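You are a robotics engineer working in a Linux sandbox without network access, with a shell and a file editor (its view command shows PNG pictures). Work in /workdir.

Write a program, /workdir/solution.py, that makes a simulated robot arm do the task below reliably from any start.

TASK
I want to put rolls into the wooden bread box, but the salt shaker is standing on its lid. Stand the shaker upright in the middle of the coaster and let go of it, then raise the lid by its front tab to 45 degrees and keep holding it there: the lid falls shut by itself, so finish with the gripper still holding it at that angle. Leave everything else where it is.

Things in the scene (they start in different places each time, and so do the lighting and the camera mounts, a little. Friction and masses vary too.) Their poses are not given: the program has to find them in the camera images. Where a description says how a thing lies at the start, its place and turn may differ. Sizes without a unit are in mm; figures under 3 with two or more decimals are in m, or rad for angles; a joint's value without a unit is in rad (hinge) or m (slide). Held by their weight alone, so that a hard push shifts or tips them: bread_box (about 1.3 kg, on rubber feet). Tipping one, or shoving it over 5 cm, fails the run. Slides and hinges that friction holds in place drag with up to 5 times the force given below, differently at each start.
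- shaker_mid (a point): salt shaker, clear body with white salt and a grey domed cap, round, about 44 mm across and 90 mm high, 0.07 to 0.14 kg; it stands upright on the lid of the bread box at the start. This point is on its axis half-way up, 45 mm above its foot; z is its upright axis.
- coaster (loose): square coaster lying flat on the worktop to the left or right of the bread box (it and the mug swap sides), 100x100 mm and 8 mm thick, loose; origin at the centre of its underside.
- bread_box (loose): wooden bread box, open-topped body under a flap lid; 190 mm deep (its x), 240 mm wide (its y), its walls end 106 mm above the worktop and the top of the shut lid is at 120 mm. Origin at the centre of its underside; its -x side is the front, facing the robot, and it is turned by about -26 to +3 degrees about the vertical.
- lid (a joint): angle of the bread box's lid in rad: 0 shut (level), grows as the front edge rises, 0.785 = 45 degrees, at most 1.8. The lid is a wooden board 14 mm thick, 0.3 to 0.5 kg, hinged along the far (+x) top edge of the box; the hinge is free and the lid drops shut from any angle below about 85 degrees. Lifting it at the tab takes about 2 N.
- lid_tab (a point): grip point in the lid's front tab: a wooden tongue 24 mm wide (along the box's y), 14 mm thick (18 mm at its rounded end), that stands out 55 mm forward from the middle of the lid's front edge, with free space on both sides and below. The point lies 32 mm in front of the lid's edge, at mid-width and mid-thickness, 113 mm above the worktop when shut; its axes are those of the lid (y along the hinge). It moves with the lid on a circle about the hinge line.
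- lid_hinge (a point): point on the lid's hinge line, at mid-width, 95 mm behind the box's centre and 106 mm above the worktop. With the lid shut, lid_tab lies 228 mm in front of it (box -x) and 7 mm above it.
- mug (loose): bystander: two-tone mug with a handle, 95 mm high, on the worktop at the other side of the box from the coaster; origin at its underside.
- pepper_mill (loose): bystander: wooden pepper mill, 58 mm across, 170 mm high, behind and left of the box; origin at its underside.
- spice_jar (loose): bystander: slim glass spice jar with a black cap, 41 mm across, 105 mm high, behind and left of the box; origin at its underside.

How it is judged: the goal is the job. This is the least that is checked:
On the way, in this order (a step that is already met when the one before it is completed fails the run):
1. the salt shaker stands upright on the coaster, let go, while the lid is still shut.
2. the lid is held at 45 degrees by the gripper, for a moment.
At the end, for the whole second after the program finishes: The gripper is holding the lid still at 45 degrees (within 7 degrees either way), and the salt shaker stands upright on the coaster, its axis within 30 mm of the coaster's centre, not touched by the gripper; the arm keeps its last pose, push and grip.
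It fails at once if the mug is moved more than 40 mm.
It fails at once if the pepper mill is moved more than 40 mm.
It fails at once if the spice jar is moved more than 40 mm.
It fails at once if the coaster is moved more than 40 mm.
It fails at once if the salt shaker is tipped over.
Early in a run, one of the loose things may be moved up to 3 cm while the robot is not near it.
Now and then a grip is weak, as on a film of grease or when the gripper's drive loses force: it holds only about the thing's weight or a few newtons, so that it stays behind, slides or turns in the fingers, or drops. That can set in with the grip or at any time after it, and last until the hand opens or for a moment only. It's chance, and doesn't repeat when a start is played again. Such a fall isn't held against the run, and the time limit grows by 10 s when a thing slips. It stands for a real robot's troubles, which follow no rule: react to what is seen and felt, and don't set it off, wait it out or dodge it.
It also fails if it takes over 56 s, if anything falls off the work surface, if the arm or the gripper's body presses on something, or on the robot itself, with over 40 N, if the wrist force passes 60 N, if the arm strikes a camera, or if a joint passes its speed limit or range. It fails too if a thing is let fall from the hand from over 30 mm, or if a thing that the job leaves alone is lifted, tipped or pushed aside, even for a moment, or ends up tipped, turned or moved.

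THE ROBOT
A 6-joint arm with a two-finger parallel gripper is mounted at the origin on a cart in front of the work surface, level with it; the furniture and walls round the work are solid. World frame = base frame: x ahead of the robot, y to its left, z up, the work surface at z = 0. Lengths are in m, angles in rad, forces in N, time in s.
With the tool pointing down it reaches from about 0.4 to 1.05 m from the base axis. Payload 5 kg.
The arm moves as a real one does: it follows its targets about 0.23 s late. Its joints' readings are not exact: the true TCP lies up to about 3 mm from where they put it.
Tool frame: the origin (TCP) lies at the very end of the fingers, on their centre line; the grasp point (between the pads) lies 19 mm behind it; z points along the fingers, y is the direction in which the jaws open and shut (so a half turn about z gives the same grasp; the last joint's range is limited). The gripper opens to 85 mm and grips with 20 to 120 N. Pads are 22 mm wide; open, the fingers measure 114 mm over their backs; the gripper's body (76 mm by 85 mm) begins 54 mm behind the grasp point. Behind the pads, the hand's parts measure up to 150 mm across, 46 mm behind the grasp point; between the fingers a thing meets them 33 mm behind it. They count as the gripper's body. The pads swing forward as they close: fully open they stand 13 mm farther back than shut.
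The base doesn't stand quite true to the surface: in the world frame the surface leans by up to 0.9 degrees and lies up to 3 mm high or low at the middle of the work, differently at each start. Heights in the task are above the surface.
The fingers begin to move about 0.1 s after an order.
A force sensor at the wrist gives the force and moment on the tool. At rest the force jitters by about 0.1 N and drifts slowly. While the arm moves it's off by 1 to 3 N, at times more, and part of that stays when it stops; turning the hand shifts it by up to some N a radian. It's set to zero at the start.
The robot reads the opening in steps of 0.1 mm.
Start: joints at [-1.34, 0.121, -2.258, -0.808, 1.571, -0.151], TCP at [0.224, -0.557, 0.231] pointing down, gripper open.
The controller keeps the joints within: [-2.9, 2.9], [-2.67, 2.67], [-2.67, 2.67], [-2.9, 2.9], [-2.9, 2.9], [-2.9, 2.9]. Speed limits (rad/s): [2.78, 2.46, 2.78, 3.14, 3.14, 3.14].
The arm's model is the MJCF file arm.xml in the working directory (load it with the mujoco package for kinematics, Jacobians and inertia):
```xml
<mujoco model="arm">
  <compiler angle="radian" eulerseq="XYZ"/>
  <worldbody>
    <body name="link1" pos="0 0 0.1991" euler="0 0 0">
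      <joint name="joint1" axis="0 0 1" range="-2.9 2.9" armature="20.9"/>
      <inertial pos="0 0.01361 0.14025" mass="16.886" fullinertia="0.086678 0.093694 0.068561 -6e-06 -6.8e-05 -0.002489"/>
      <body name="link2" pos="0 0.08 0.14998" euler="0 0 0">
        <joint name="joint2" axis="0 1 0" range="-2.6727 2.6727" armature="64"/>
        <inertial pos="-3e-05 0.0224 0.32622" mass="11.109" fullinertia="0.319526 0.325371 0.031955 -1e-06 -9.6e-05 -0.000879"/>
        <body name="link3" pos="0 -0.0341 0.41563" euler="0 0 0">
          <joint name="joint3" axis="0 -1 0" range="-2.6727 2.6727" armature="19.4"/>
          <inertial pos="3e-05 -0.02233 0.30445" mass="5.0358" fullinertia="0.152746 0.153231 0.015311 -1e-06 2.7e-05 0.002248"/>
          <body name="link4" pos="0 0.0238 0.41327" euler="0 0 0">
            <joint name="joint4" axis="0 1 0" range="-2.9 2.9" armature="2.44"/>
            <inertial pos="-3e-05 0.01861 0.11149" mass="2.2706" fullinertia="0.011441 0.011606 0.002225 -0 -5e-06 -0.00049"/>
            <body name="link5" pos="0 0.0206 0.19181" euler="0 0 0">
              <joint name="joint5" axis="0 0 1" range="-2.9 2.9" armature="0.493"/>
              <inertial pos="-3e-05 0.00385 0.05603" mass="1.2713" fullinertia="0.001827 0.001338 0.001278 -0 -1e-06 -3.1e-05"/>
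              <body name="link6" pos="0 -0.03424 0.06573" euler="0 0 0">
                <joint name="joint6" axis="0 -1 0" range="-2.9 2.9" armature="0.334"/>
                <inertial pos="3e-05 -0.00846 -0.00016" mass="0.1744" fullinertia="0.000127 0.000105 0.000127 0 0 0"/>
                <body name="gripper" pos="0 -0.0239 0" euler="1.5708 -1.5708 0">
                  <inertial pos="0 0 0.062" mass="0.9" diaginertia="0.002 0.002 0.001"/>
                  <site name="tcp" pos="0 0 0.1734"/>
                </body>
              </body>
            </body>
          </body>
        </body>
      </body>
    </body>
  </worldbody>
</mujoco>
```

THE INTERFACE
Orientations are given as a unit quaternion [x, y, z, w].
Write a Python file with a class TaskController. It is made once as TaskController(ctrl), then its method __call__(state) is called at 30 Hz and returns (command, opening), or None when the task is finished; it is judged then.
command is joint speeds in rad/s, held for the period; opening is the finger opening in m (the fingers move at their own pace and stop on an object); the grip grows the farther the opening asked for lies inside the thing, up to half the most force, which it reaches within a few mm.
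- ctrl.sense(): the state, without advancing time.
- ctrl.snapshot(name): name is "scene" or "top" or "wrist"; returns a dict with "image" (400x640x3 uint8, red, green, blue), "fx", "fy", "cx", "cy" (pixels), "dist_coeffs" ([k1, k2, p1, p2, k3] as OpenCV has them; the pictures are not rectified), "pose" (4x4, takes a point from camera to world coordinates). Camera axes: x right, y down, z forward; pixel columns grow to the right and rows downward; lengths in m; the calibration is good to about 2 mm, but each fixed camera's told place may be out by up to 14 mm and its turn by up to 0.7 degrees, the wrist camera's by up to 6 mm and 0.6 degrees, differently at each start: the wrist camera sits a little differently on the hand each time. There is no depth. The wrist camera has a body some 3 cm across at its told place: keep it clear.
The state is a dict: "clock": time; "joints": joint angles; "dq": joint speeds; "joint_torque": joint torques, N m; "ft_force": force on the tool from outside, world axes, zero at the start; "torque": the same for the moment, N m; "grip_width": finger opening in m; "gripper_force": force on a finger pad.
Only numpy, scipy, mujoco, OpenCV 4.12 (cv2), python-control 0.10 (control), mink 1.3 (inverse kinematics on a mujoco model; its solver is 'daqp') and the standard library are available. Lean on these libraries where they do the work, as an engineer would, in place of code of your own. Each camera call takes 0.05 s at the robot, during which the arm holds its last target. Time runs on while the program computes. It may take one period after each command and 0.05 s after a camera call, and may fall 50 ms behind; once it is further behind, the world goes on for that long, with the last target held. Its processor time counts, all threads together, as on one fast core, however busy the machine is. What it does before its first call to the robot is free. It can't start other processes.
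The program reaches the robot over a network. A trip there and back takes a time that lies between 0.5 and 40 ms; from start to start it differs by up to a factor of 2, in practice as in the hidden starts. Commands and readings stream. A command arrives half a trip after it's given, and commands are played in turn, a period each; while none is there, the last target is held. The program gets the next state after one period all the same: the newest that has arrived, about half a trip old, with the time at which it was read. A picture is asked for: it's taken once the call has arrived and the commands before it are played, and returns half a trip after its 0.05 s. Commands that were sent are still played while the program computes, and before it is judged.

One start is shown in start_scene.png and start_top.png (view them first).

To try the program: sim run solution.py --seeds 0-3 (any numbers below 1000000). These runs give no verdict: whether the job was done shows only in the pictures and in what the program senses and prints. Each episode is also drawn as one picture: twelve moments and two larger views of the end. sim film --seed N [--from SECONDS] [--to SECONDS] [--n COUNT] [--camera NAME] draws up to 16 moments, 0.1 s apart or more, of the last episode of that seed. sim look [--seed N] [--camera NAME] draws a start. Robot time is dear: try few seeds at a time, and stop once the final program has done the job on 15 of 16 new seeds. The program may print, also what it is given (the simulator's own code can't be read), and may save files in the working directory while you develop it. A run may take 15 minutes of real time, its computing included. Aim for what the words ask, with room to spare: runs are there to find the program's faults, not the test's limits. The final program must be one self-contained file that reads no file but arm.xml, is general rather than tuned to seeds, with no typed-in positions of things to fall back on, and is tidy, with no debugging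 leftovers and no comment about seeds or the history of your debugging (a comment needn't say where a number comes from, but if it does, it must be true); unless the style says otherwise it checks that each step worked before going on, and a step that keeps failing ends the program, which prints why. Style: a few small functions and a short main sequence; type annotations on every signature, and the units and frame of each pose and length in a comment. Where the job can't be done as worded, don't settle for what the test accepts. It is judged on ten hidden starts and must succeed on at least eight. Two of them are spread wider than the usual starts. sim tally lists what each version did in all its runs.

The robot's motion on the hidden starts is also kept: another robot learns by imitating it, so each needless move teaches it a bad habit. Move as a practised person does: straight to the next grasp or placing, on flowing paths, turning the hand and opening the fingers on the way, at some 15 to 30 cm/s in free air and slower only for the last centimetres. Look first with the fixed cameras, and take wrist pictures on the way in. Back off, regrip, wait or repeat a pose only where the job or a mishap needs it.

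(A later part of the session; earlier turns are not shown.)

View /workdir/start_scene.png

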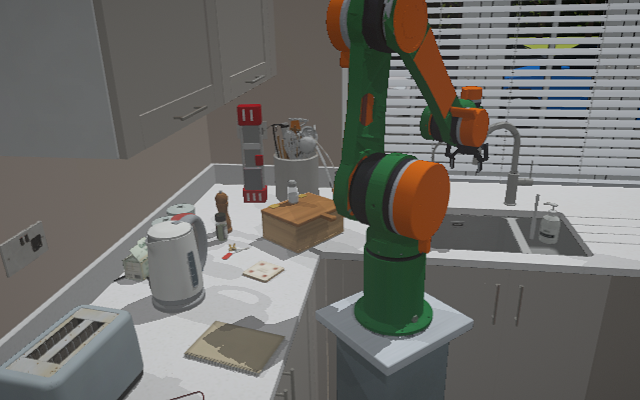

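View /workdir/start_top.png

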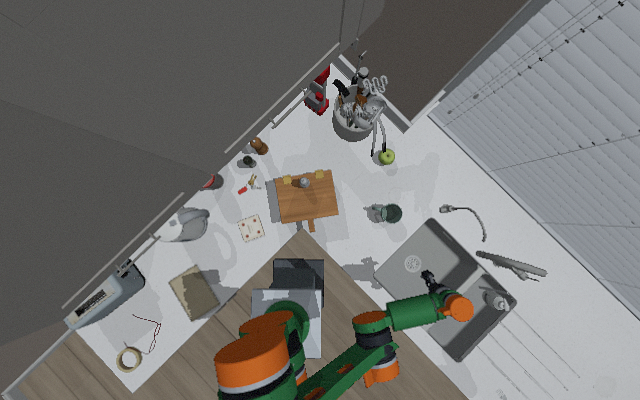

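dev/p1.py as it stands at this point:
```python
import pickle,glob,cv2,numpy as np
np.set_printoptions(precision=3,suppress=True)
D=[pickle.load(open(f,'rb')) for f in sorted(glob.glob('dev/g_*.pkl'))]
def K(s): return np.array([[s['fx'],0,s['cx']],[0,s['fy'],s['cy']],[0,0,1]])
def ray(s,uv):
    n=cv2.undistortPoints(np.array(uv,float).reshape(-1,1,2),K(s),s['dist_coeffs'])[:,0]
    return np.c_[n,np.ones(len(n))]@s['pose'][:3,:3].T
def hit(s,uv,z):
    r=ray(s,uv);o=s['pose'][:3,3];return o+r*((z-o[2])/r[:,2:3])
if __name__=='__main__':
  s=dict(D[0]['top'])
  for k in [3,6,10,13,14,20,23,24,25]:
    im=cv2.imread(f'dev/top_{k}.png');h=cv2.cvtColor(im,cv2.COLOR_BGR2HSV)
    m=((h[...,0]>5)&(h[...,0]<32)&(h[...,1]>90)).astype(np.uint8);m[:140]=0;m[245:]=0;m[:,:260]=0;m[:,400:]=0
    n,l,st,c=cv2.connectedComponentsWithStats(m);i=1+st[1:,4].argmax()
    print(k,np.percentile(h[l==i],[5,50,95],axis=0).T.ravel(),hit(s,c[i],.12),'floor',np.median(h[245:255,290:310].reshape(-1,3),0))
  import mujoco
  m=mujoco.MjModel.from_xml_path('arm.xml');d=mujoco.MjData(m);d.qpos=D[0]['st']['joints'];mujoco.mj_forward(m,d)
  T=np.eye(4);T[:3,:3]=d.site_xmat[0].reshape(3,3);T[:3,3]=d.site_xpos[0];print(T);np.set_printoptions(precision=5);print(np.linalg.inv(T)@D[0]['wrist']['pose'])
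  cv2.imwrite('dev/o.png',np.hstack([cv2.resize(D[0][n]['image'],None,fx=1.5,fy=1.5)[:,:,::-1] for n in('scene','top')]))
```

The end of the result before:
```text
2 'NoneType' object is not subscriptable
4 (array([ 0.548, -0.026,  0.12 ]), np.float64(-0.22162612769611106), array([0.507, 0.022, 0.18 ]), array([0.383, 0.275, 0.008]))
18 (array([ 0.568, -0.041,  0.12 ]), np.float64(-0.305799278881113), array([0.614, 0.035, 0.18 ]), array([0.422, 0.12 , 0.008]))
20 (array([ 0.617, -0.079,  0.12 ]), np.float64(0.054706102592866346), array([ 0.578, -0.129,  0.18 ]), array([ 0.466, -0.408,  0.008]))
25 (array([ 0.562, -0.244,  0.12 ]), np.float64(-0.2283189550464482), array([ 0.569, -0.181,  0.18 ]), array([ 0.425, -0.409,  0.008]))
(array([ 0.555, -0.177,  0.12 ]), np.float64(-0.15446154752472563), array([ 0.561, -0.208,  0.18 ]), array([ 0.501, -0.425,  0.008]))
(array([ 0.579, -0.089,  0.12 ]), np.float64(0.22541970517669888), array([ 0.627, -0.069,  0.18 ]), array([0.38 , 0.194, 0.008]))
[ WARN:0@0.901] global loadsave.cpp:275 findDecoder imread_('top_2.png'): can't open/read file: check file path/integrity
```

```bash
cd /workdir; sim run dev/explore.py --seeds 18,20,25 ; ls dev/*.pkl; cat > dev/v2.py <<'E'
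import pickle,glob,cv2,numpy as np
rows=[]
for f in sorted(glob.glob('dev/e_*.pkl')):
    sh,log=pickle.load(open(f,'rb'))
    ims=[s['image'] for s in sh if s['name']=='wrist'][1:]
    ims=[cv2.resize(i,None,fx=.75,fy=.75,interpolation=cv2.INTER_AREA) for i in ims]
    rows+=[np.hstack(ims[:4]),np.hstack(ims[4:8])]
cv2.imwrite('dev/o.png',np.vstack(rows)[:,:,::-1])
E
python dev/v2.py
```

View /workdir/dev/o.png

```text
seed 18: ran (8.72 s)
  peaks (forces smoothed over 0.04 s; joint_speed as a share of its limit): {'wrist_N': 1.05, 'joint_speed': 0.32}
  printed:
    [ 0.55611887 -0.03486429  0.12      ] -0.319178514399194 [0.60136691 0.04061549 0.18      ] [0.41297515 0.12950279 0.008     ]
seed 20: ran (8.72 s)
  peaks (forces smoothed over 0.04 s; joint_speed as a share of its limit): {'wrist_N': 0.92, 'joint_speed': 0.21}
  printed:
    [ 0.59594698 -0.11852269  0.12      ] 0.051470981689380996 [ 0.55611394 -0.16627939  0.18      ] [ 0.4363934  -0.45762687  0.008     ]
seed 25: ran (8.72 s)
  peaks (forces smoothed over 0.04 s; joint_speed as a share of its limit): {'wrist_N': 0.74, 'joint_speed': 0.19}
  printed:
    [ 0.53286113 -0.27531628  0.12      ] -0.1959595145662617 [ 0.53941164 -0.20897142  0.18      ] [ 0.39659772 -0.4516838   0.008     ]
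seed 18 drawn, picture: /workdir/pics/film_5_18.png
seed 20 drawn, picture: /workdir/pics/film_5_20.png
seed 25 drawn, picture: /workdir/pics/film_5_25.png
3 run
dev/e_11852.pkl
dev/e_27531.pkl
dev/e_3486.pkl
dev/g_1799214815963.pkl
dev/g_1799214816050.pkl
```

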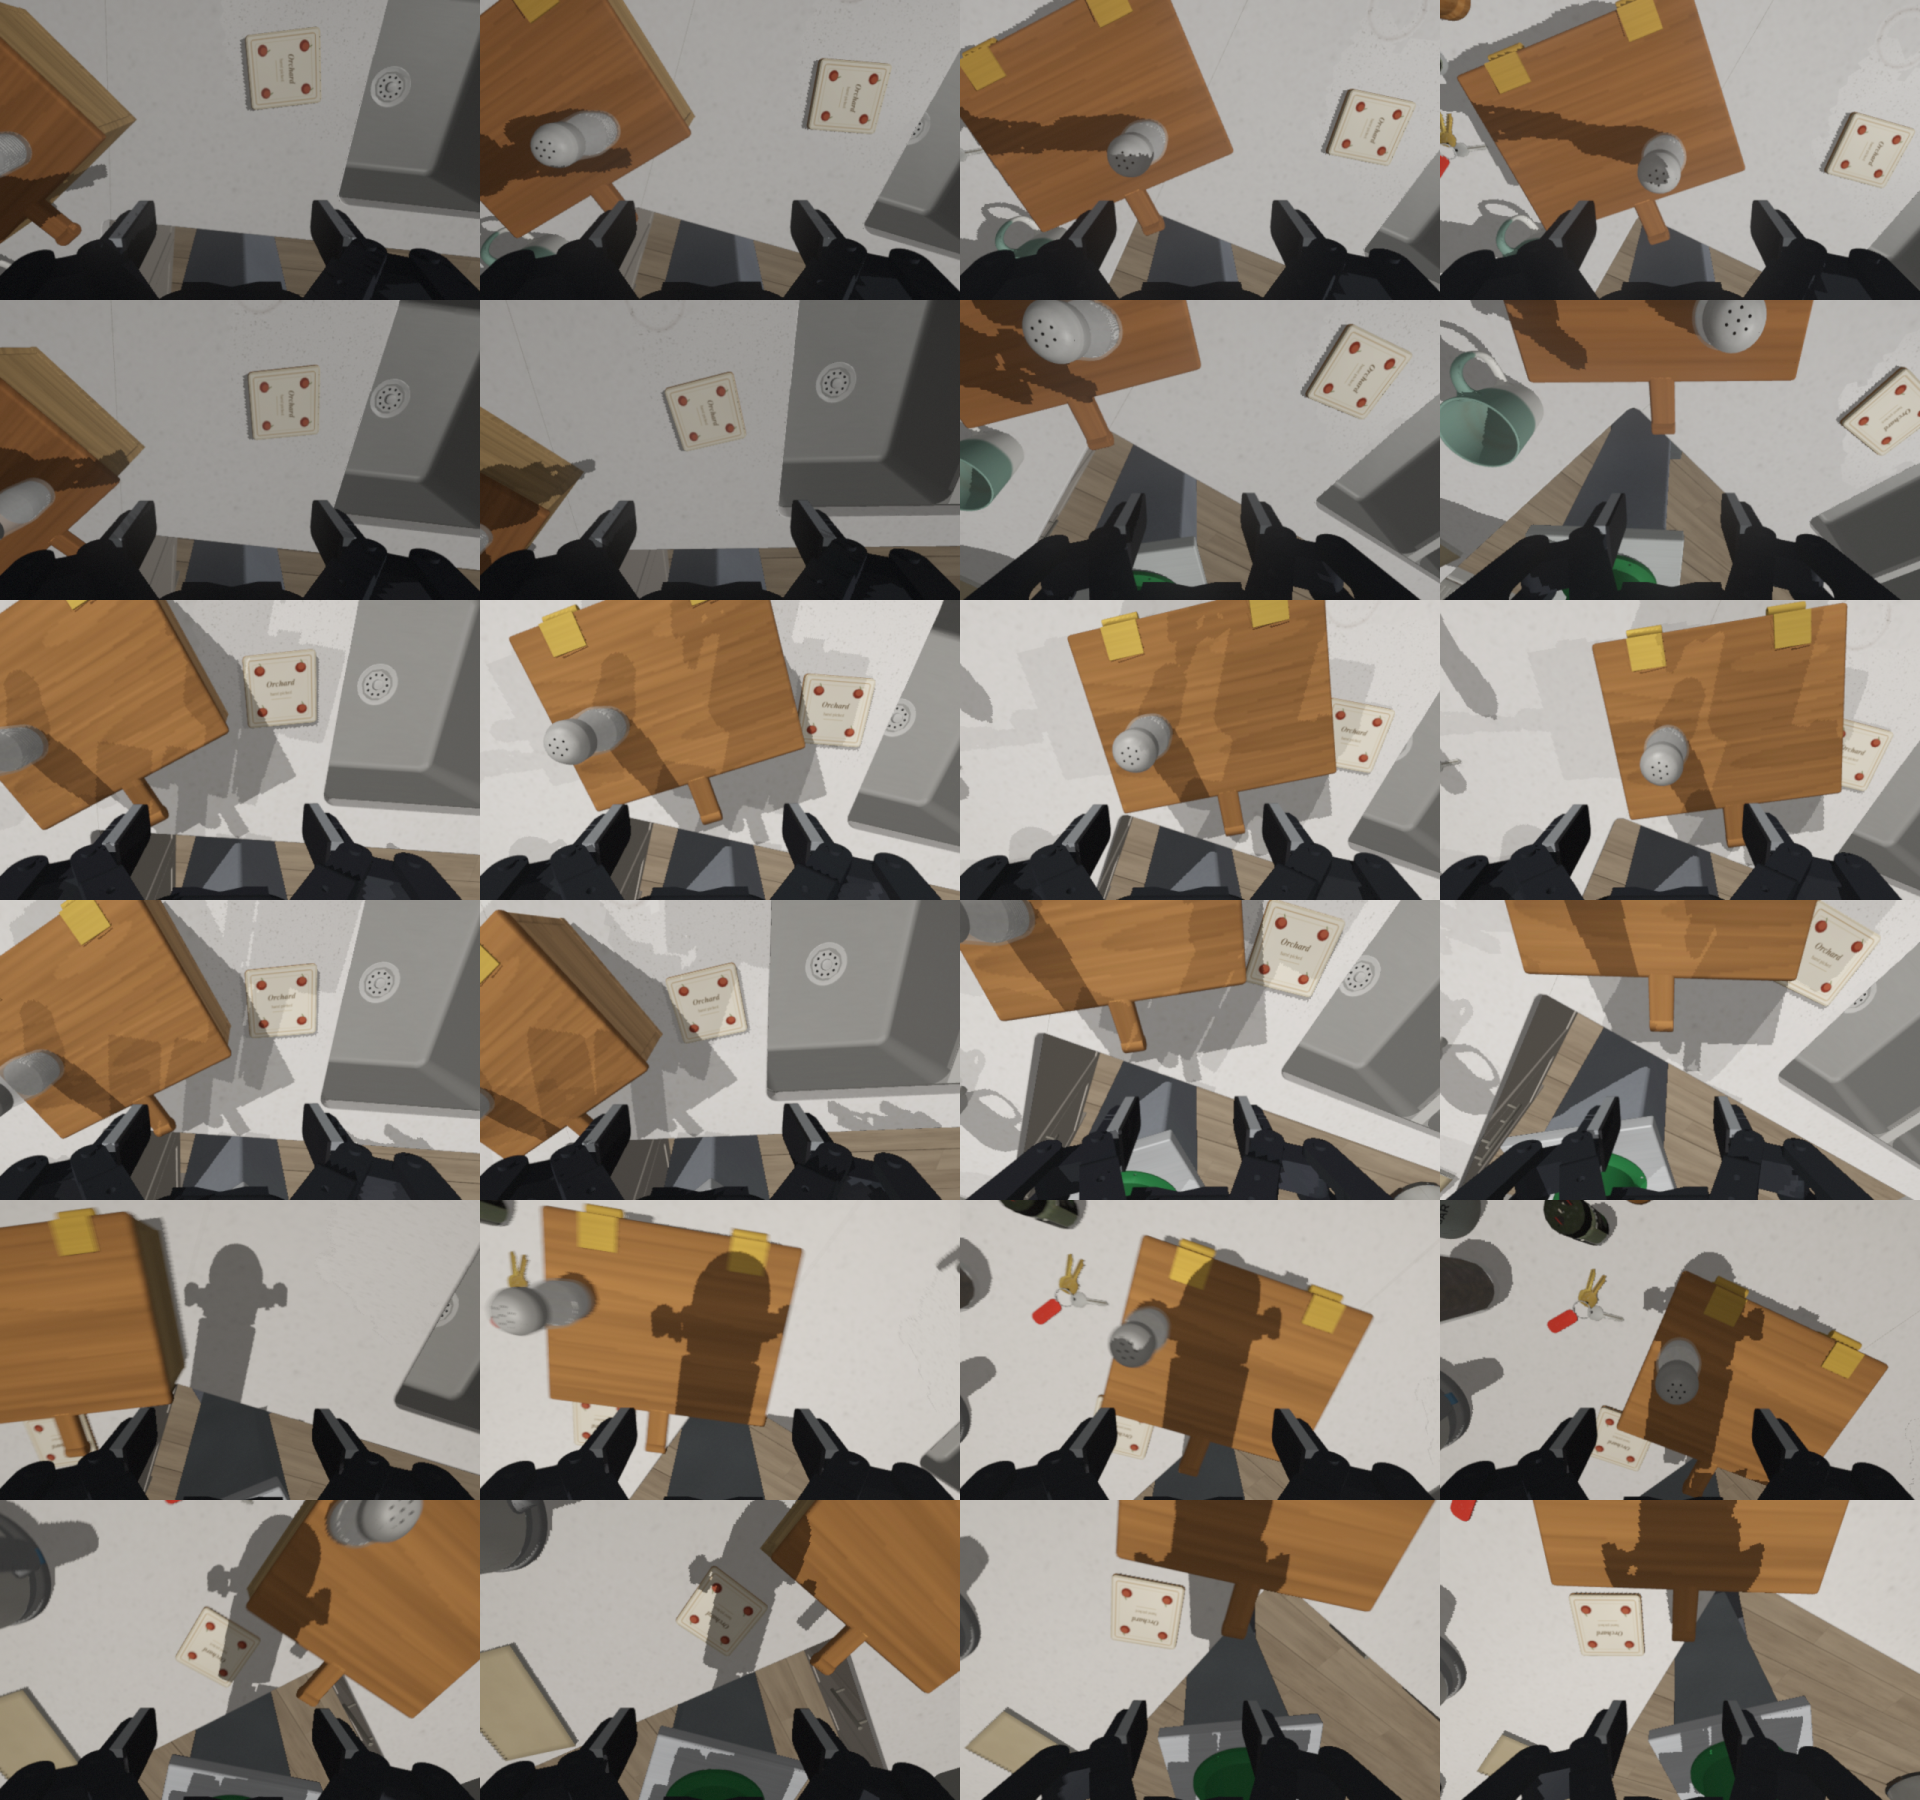

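View /workdir/pics/film_5_18.png

```bash
cd /workdir/dev; cat > p3.py <<'E'
from p1 import *
import mujoco
m=mujoco.MjModel.from_xml_path('arm.xml');d=mujoco.MjData(m)
def fk(q):
    d.qpos=q;mujoco.mj_kinematics(m,d);T=np.eye(4);T[:3,:3]=d.site_xmat[0].reshape(3,3);T[:3,3]=d.site_xpos[0];return T
E=[pickle.load(open(f,'rb')) for f in sorted(glob.glob('e_*.pkl'))]
if __name__=='__main__':
  sh,log=E[2]
  for st,q in log[:100:3]: print('%.3f'%st['clock'],fk(q)[:3,3],fk(st['joints'])[:3,3],st['ft_force'],st['dq'][0].round(2))
  for sh,log in E:
    for s in sh:
        if s['name']=='wrist': print(s['tag'],'%.3f'%s['st']['clock'],(np.linalg.inv(fk(s['st']['joints']))@s['pose'])[:3,3]*1e3,(s['qt']-s['st']['joints'])*1e3,s['st']['ft_force'],s['st']['grip_width'])
  ims=[]
  for sh,log in E:
    ims.append(np.hstack([cv2.resize(s['image'][130:300,130:350] if 1 else 0,None,fx=4,fy=4,interpolation=cv2.INTER_CUBIC) for s in sh if s['name']=='wrist'][3:5]))
  cv2.imwrite('o.png',np.vstack(ims)[:,:,::-1])
E
python p3.py
```

View /workdir/dev/o.png

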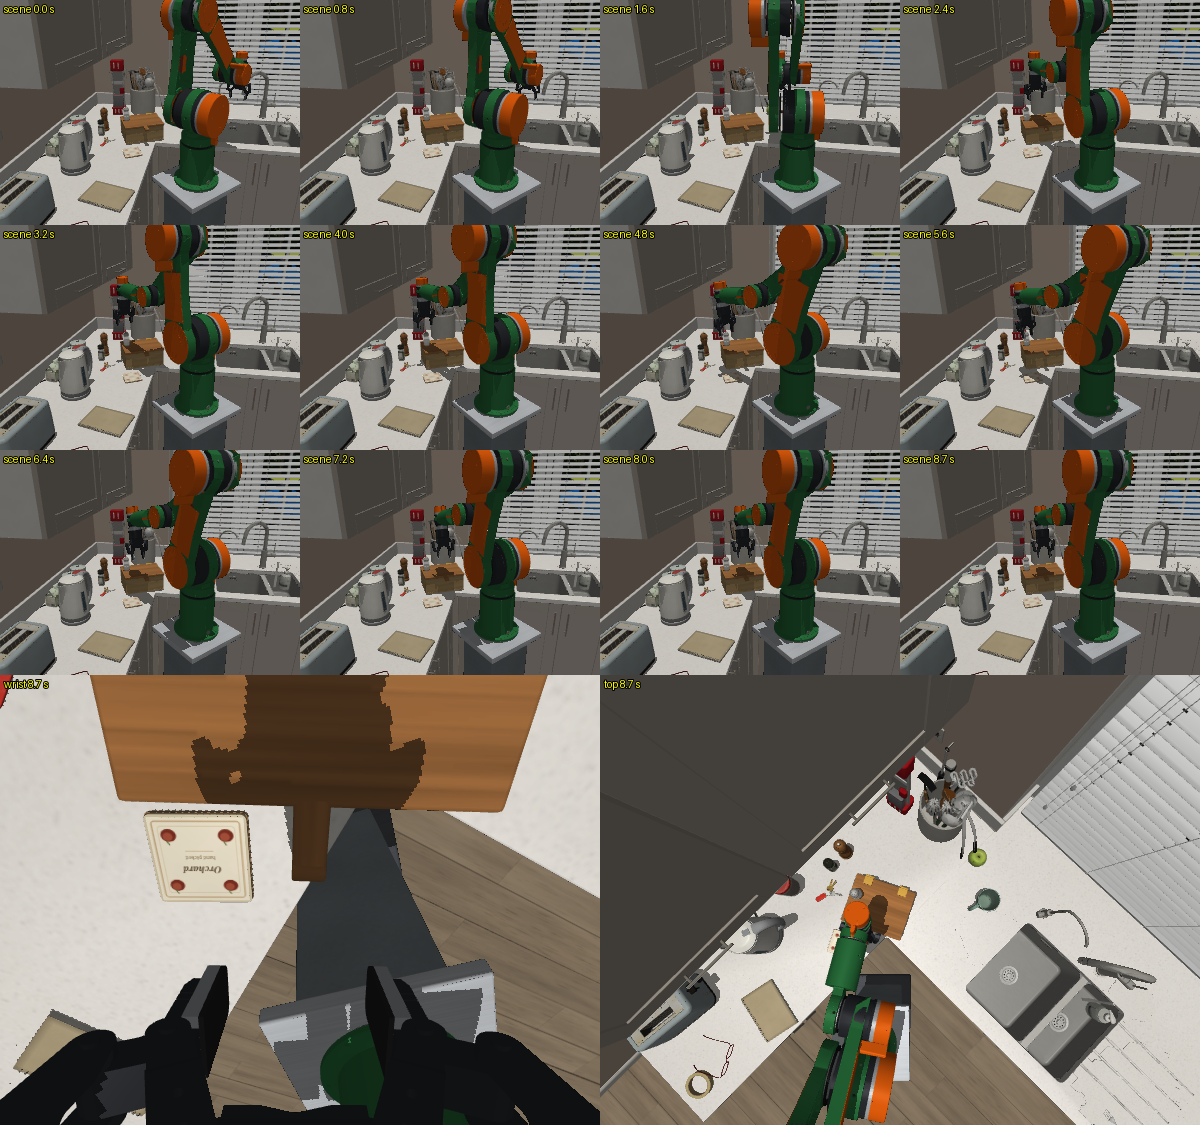

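```text
0.000 [ 0.224 -0.556  0.231] [ 0.224 -0.557  0.231] [0. 0. 0.] 0.0
0.250 [ 0.227 -0.551  0.231] [ 0.224 -0.557  0.231] [-0.155  0.01   0.032] 0.0
0.350 [ 0.234 -0.541  0.232] [ 0.224 -0.557  0.232] [-0.628 -0.394  0.045] 0.02
0.450 [ 0.243 -0.525  0.232] [ 0.226 -0.553  0.232] [-0.747 -0.598  0.304] 0.09
0.550 [ 0.256 -0.505  0.233] [ 0.232 -0.544  0.232] [-1.457  0.513 -0.168] 0.16
0.650 [ 0.271 -0.481  0.233] [ 0.24  -0.53   0.232] [-0.595 -0.984  0.22 ] 0.24
0.750 [ 0.289 -0.454  0.234] [ 0.252 -0.512  0.233] [-0.049 -0.016 -1.456] 0.32
0.850 [ 0.308 -0.424  0.235] [ 0.266 -0.491  0.234] [-0.435  0.417 -0.032] 0.4
0.950 [ 0.329 -0.391  0.236] [ 0.283 -0.466  0.235] [-1.279 -1.423  0.763] 0.48
1.050 [ 0.35  -0.356  0.237] [ 0.301 -0.438  0.236] [-0.676 -1.536  0.593] 0.57
1.150 [ 0.373 -0.32   0.239] [ 0.321 -0.406  0.238] [-0.874  0.035  0.424] 0.66
1.250 [ 0.397 -0.283  0.24 ] [ 0.342 -0.373  0.239] [ 0.743 -0.553  1.06 ] 0.74
1.350 [ 0.42  -0.246  0.241] [ 0.364 -0.338  0.24 ] [ 0.124 -0.728  0.299] 0.81
1.450 [ 0.444 -0.208  0.242] [ 0.387 -0.303  0.242] [-0.856 -0.762 -0.006] 0.86
1.550 [ 0.467 -0.172  0.243] [ 0.411 -0.266  0.243] [ 0.814 -0.927  0.343] 0.89
1.650 [ 0.489 -0.137  0.244] [ 0.433 -0.229  0.243] [ 0.073  1.1   -0.528] 0.89
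1.808 [ 0.51  -0.103  0.245] [ 0.467 -0.173  0.245] [-0.753 -0.683 -0.477] 0.72
1.908 [ 0.53  -0.072  0.246] [ 0.484 -0.145  0.245] [ 1.072  0.273 -0.153] 0.63
2.008 [ 0.548 -0.044  0.247] [ 0.501 -0.117  0.246] [ 0.801 -2.434  0.469] 0.66
2.108 [ 0.564 -0.018  0.248] [ 0.519 -0.088  0.247] [-1.514 -1.55   0.879] 0.65
2.258 [0.578 0.003 0.249] [ 0.544 -0.048  0.248] [-0.78   0.177  0.825] 0.46
2.358 [0.588 0.02  0.249] [ 0.557 -0.027  0.248] [0.609 0.2   0.04 ] 0.4
2.458 [0.596 0.032 0.25 ] [ 0.569 -0.007  0.249] [0.192 0.692 1.018] 0.37
2.608 [0.601 0.039 0.25 ] [0.585 0.017 0.25 ] [0.566 0.226 0.977] 0.23
2.708 [0.601 0.041 0.25 ] [0.591 0.027 0.25 ] [ 1.118 -0.051  0.06 ] 0.15
2.808 [0.601 0.041 0.25 ] [0.596 0.034 0.25 ] [0.43  0.332 0.462] 0.09
2.908 [0.601 0.041 0.25 ] [0.599 0.037 0.25 ] [ 0.818 -0.041  0.256] 0.04
3.008 [0.601 0.041 0.25 ] [0.6   0.039 0.25 ] [-0.019 -0.84  -0.114] 0.02
3.108 [0.601 0.041 0.25 ] [0.601 0.039 0.251] [ 0.164 -0.669  0.257] 0.01
3.208 [0.601 0.041 0.25 ] [0.601 0.04  0.251] [-0.021 -0.905  0.372] 0.01
3.408 [0.597 0.043 0.25 ] [0.601 0.04  0.25 ] [ 0.094 -0.652 -0.   ] 0.0
3.508 [0.589 0.046 0.25 ] [0.601 0.041 0.25 ] [ 0.084 -0.761  0.204] 0.01
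3.608 [0.578 0.052 0.25 ] [0.599 0.042 0.25 ] [ 0.393 -0.824  0.64 ] 0.04
3.708 [0.563 0.059 0.25 ] [0.592 0.045 0.249] [ 0.352 -0.349 -0.538] 0.06
0 0.150 [  73.457    2.479 -142.93 ] [ 0.002  0.183 -0.001 -0.003  0.    -0.007] [ 0.037  0.074 -0.012] 0.085374
sh_mv 1.742 [  72.789   23.041 -143.121] [92.533 10.084 15.173  7.207  0.044  8.437] [-0.603  0.365 -0.248] 0.084966
sh_mv 2.158 [  70.36    16.184 -142.581] [72.664 28.902 31.62   5.66   0.019  4.946] [ 0.461 -0.233  1.175] 0.084966
sh_mv 2.508 [  70.536   10.763 -142.581] [39.898 23.392 25.844  4.511 -0.005  1.178] [-0.511  0.215 -0.194] 0.084966
sh 3.258 [  73.378    2.639 -143.057] [ 1.07   1.156  0.528  0.352 -0.004  0.083] [-0.722 -0.565  0.251] 0.084966
co_mv 4.558 [  68.77   -12.365 -142.97 ] [-59.199  35.819  50.908  36.297  -6.09    9.816] [0.919 2.432 1.591] 0.084966
co 5.308 [  73.315    2.164 -142.691] [-2.141  2.355  2.053  0.998 -0.189  0.284] [-0.079 -0.303  0.539] 0.084966
tab_mv 6.567 [  73.585   23.286 -143.912] [ 79.204 -21.731 -18.357  20.521  -8.86  -28.389] [-0.264 -1.47  -1.604] 0.054978
tab 7.317 [  73.426    2.778 -143.111] [ 2.838  0.658 -0.305  0.705 -0.082 -0.393] [-0.777 -0.671 -0.179] 0.054978
0 0.150 [  73.461    2.485 -142.92 ] [-0.003  0.168  0.005  0.034 -0.003 -0.001] [0.435 0.003 0.132] 0.085374
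sh_mv 1.742 [  73.131   21.345 -143.169] [83.229  5.953 11.139  7.159  0.066  6.825] [-0.149  0.477  0.723] 0.084966
sh_mv 2.158 [  70.978   15.114 -142.572] [66.153 22.66  25.683  5.652  0.033  4.639] [ 0.891  2.076 -0.529] 0.084966
sh_mv 2.508 [  70.838    9.962 -142.539] [37.55  17.84  19.655  3.724 -0.002  1.174] [-0.875 -0.214  0.167] 0.084966
sh 3.258 [  73.399    2.635 -143.034] [ 0.986  0.891 -0.132  0.092 -0.009  0.036] [-0.374 -0.064 -0.061] 0.084966
co_mv 4.558 [  70.251  -11.113 -143.172] [-56.996  26.044  36.994  33.066  -6.268   6.864] [0.205 0.147 0.517] 0.084966
co 5.308 [  73.362    2.189 -142.772] [-2.066  1.783  0.971  0.659 -0.189  0.216] [-0.021 -0.016  0.463] 0.084966
tab_mv 6.567 [  75.441   15.173 -144.482] [ 43.254 -27.691 -23.956  18.28  -12.093 -38.093] [-0.396  0.018 -0.337] 0.054978
tab 7.317 [  73.472    2.719 -143.2  ] [ 1.695 -1.254 -1.42   0.428 -0.165 -0.621] [0.245 0.238 0.443] 0.054978
0 0.150 [  73.462    2.473 -142.927] [ 0.011  0.153 -0.    -0.005 -0.003 -0.008] [ 0.009  0.058 -0.066] 0.085374
sh_mv 1.742 [  70.136   30.462 -142.291] [138.419  41.273  36.933   1.038   0.065  19.556] [-1.244  0.396  1.39 ] 0.084966
sh_mv 2.158 [  66.719   20.563 -142.487] [99.431 66.747 64.809  0.872  0.032  3.738] [-1.608 -0.566 -0.323] 0.084966
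sh_mv 2.508 [  67.7     13.243 -142.41 ] [50.778 46.955 50.86   6.314 -0.011 -5.463] [-0.002 -0.279  0.11 ] 0.084966
sh 3.258 [  73.288    2.679 -143.044] [ 1.327  2.175  1.129  0.409 -0.014 -0.063] [ 0.083 -0.833  0.295] 0.084966
co_mv 4.558 [  79.473    8.982 -143.968] [ 29.757 -57.918 -28.425  51.798  -2.83   -1.19 ] [-0.083  0.023  0.041] 0.084966
co 5.308 [  73.585    2.605 -143.246] [ 1.165 -2.873 -0.904  1.336 -0.033  0.376] [ 0.384 -0.933 -0.012] 0.084966
tab_mv 6.558 [  71.132   -5.144 -143.386] [-41.299  12.914  12.917  16.487   7.564  40.856] [ 0.265 -0.797  0.131] 0.054978
tab 7.317 [  73.395    2.287 -142.904] [-1.421  1.038  0.489  0.543  0.11   0.652] [-0.135 -0.643  0.265] 0.054978
```

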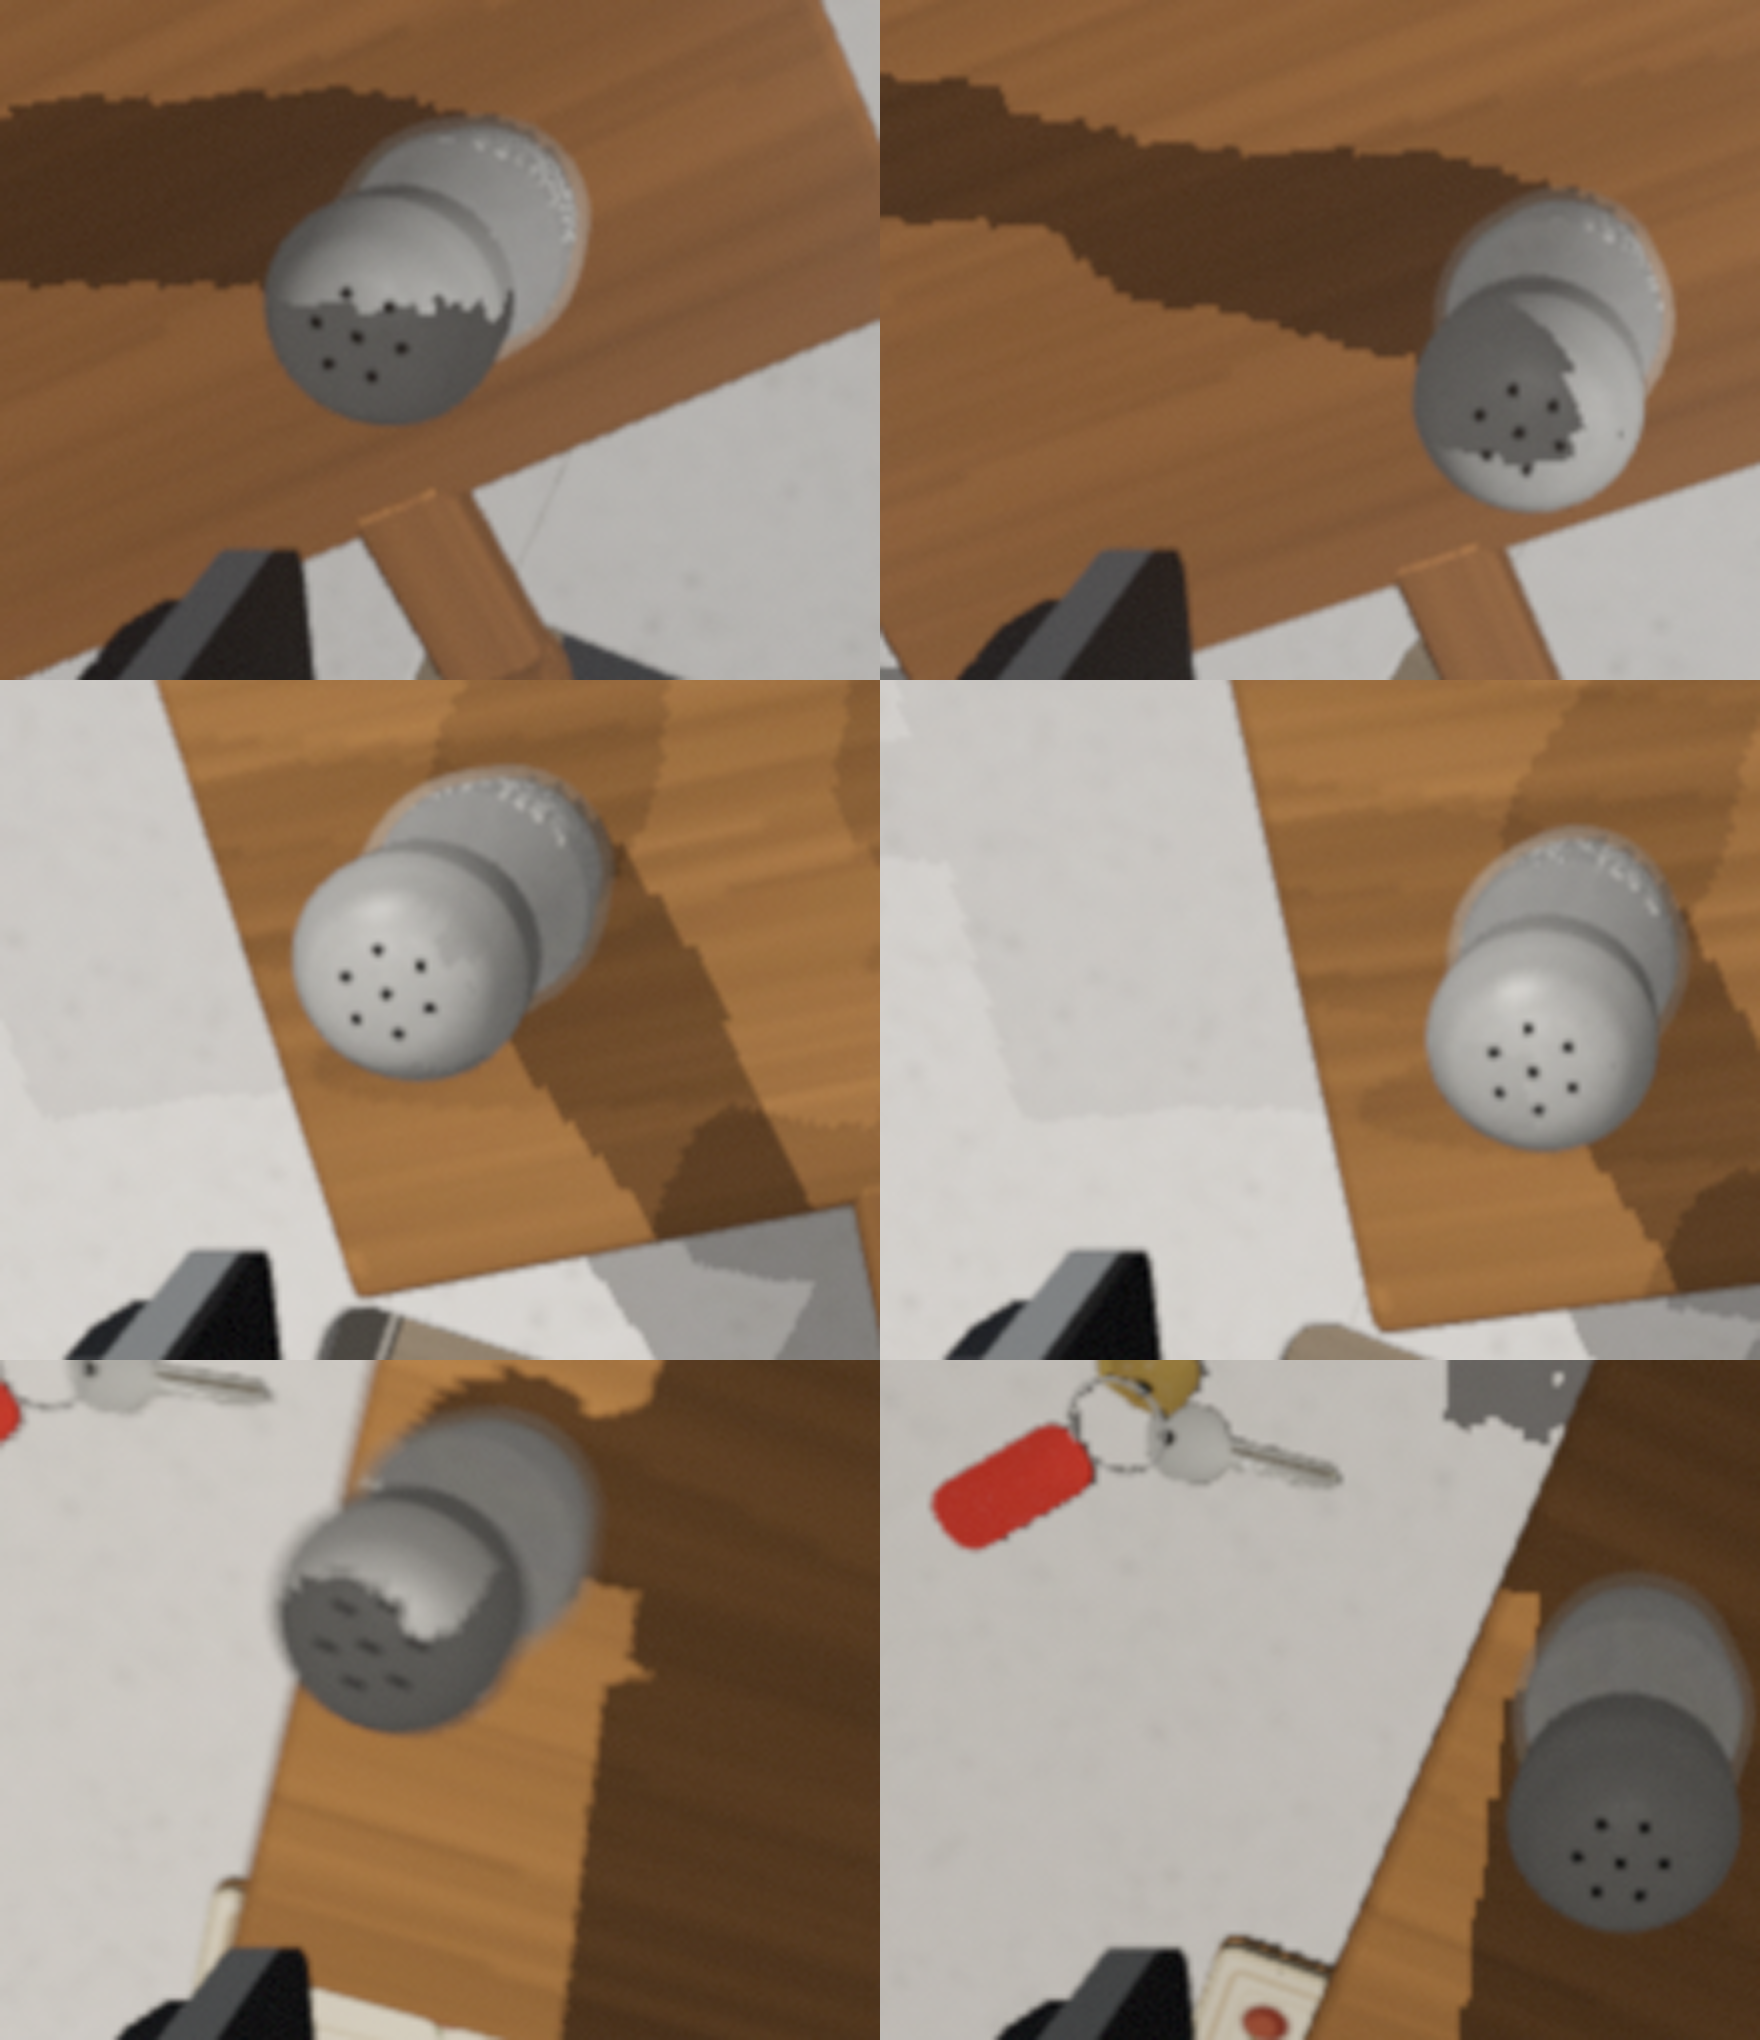

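```bash
cd /workdir; (for s in $(seq 27 70); do p=$(sim look --seed $s --camera top | awk '{print $2}'); cp $p dev/top_$s.png; done; for s in $(seq 27 50); do p=$(sim look --seed $s --camera wrist | awk '{print $2}'); cp $p dev/wr_$s.png; done) ; cd dev; cat > p4.py <<'E'
from p3 import *
def ortho(s,c,half,res):
    n=int(2*half/res);P=np.linalg.inv(s['pose'])
    H=P[:3]@np.array([[0,-res,c[0]+half],[-res,0,c[1]+half],[0,0,c[2]],[0,0,1]])
    mx,my=cv2.initUndistortRectifyMap(K(s),s['dist_coeffs'],np.linalg.inv(H),np.eye(3),(n,n),cv2.CV_32FC1)
    return cv2.remap(s['image'],mx,my,cv2.INTER_LINEAR)
if __name__=='__main__':
  W=[[s for s in sh if s['name']=='wrist'] for sh,_ in E]
  cv2.imwrite('o.png',np.hstack([ortho(W[1][4],[.53,-.275,.12],.2,.0005),ortho(W[1][6],[.40,-.45,.008],.1,.00025)])[:,:,::-1])
  a=[]
  for sh,_ in E:
    a.append(np.hstack([cv2.resize([s for s in sh if s['name']==n and s['tag']==t][0]['image'][40:320,130:450],None,fx=2,fy=2) for n,t in(('scene','sh'),('scene','tab'),('top','tab'))]))
  cv2.imwrite('o2.png',np.vstack(a)[:,:,::-1])
E
python p4.py
```

View /workdir/dev/o.png

View /workdir/dev/o2.png

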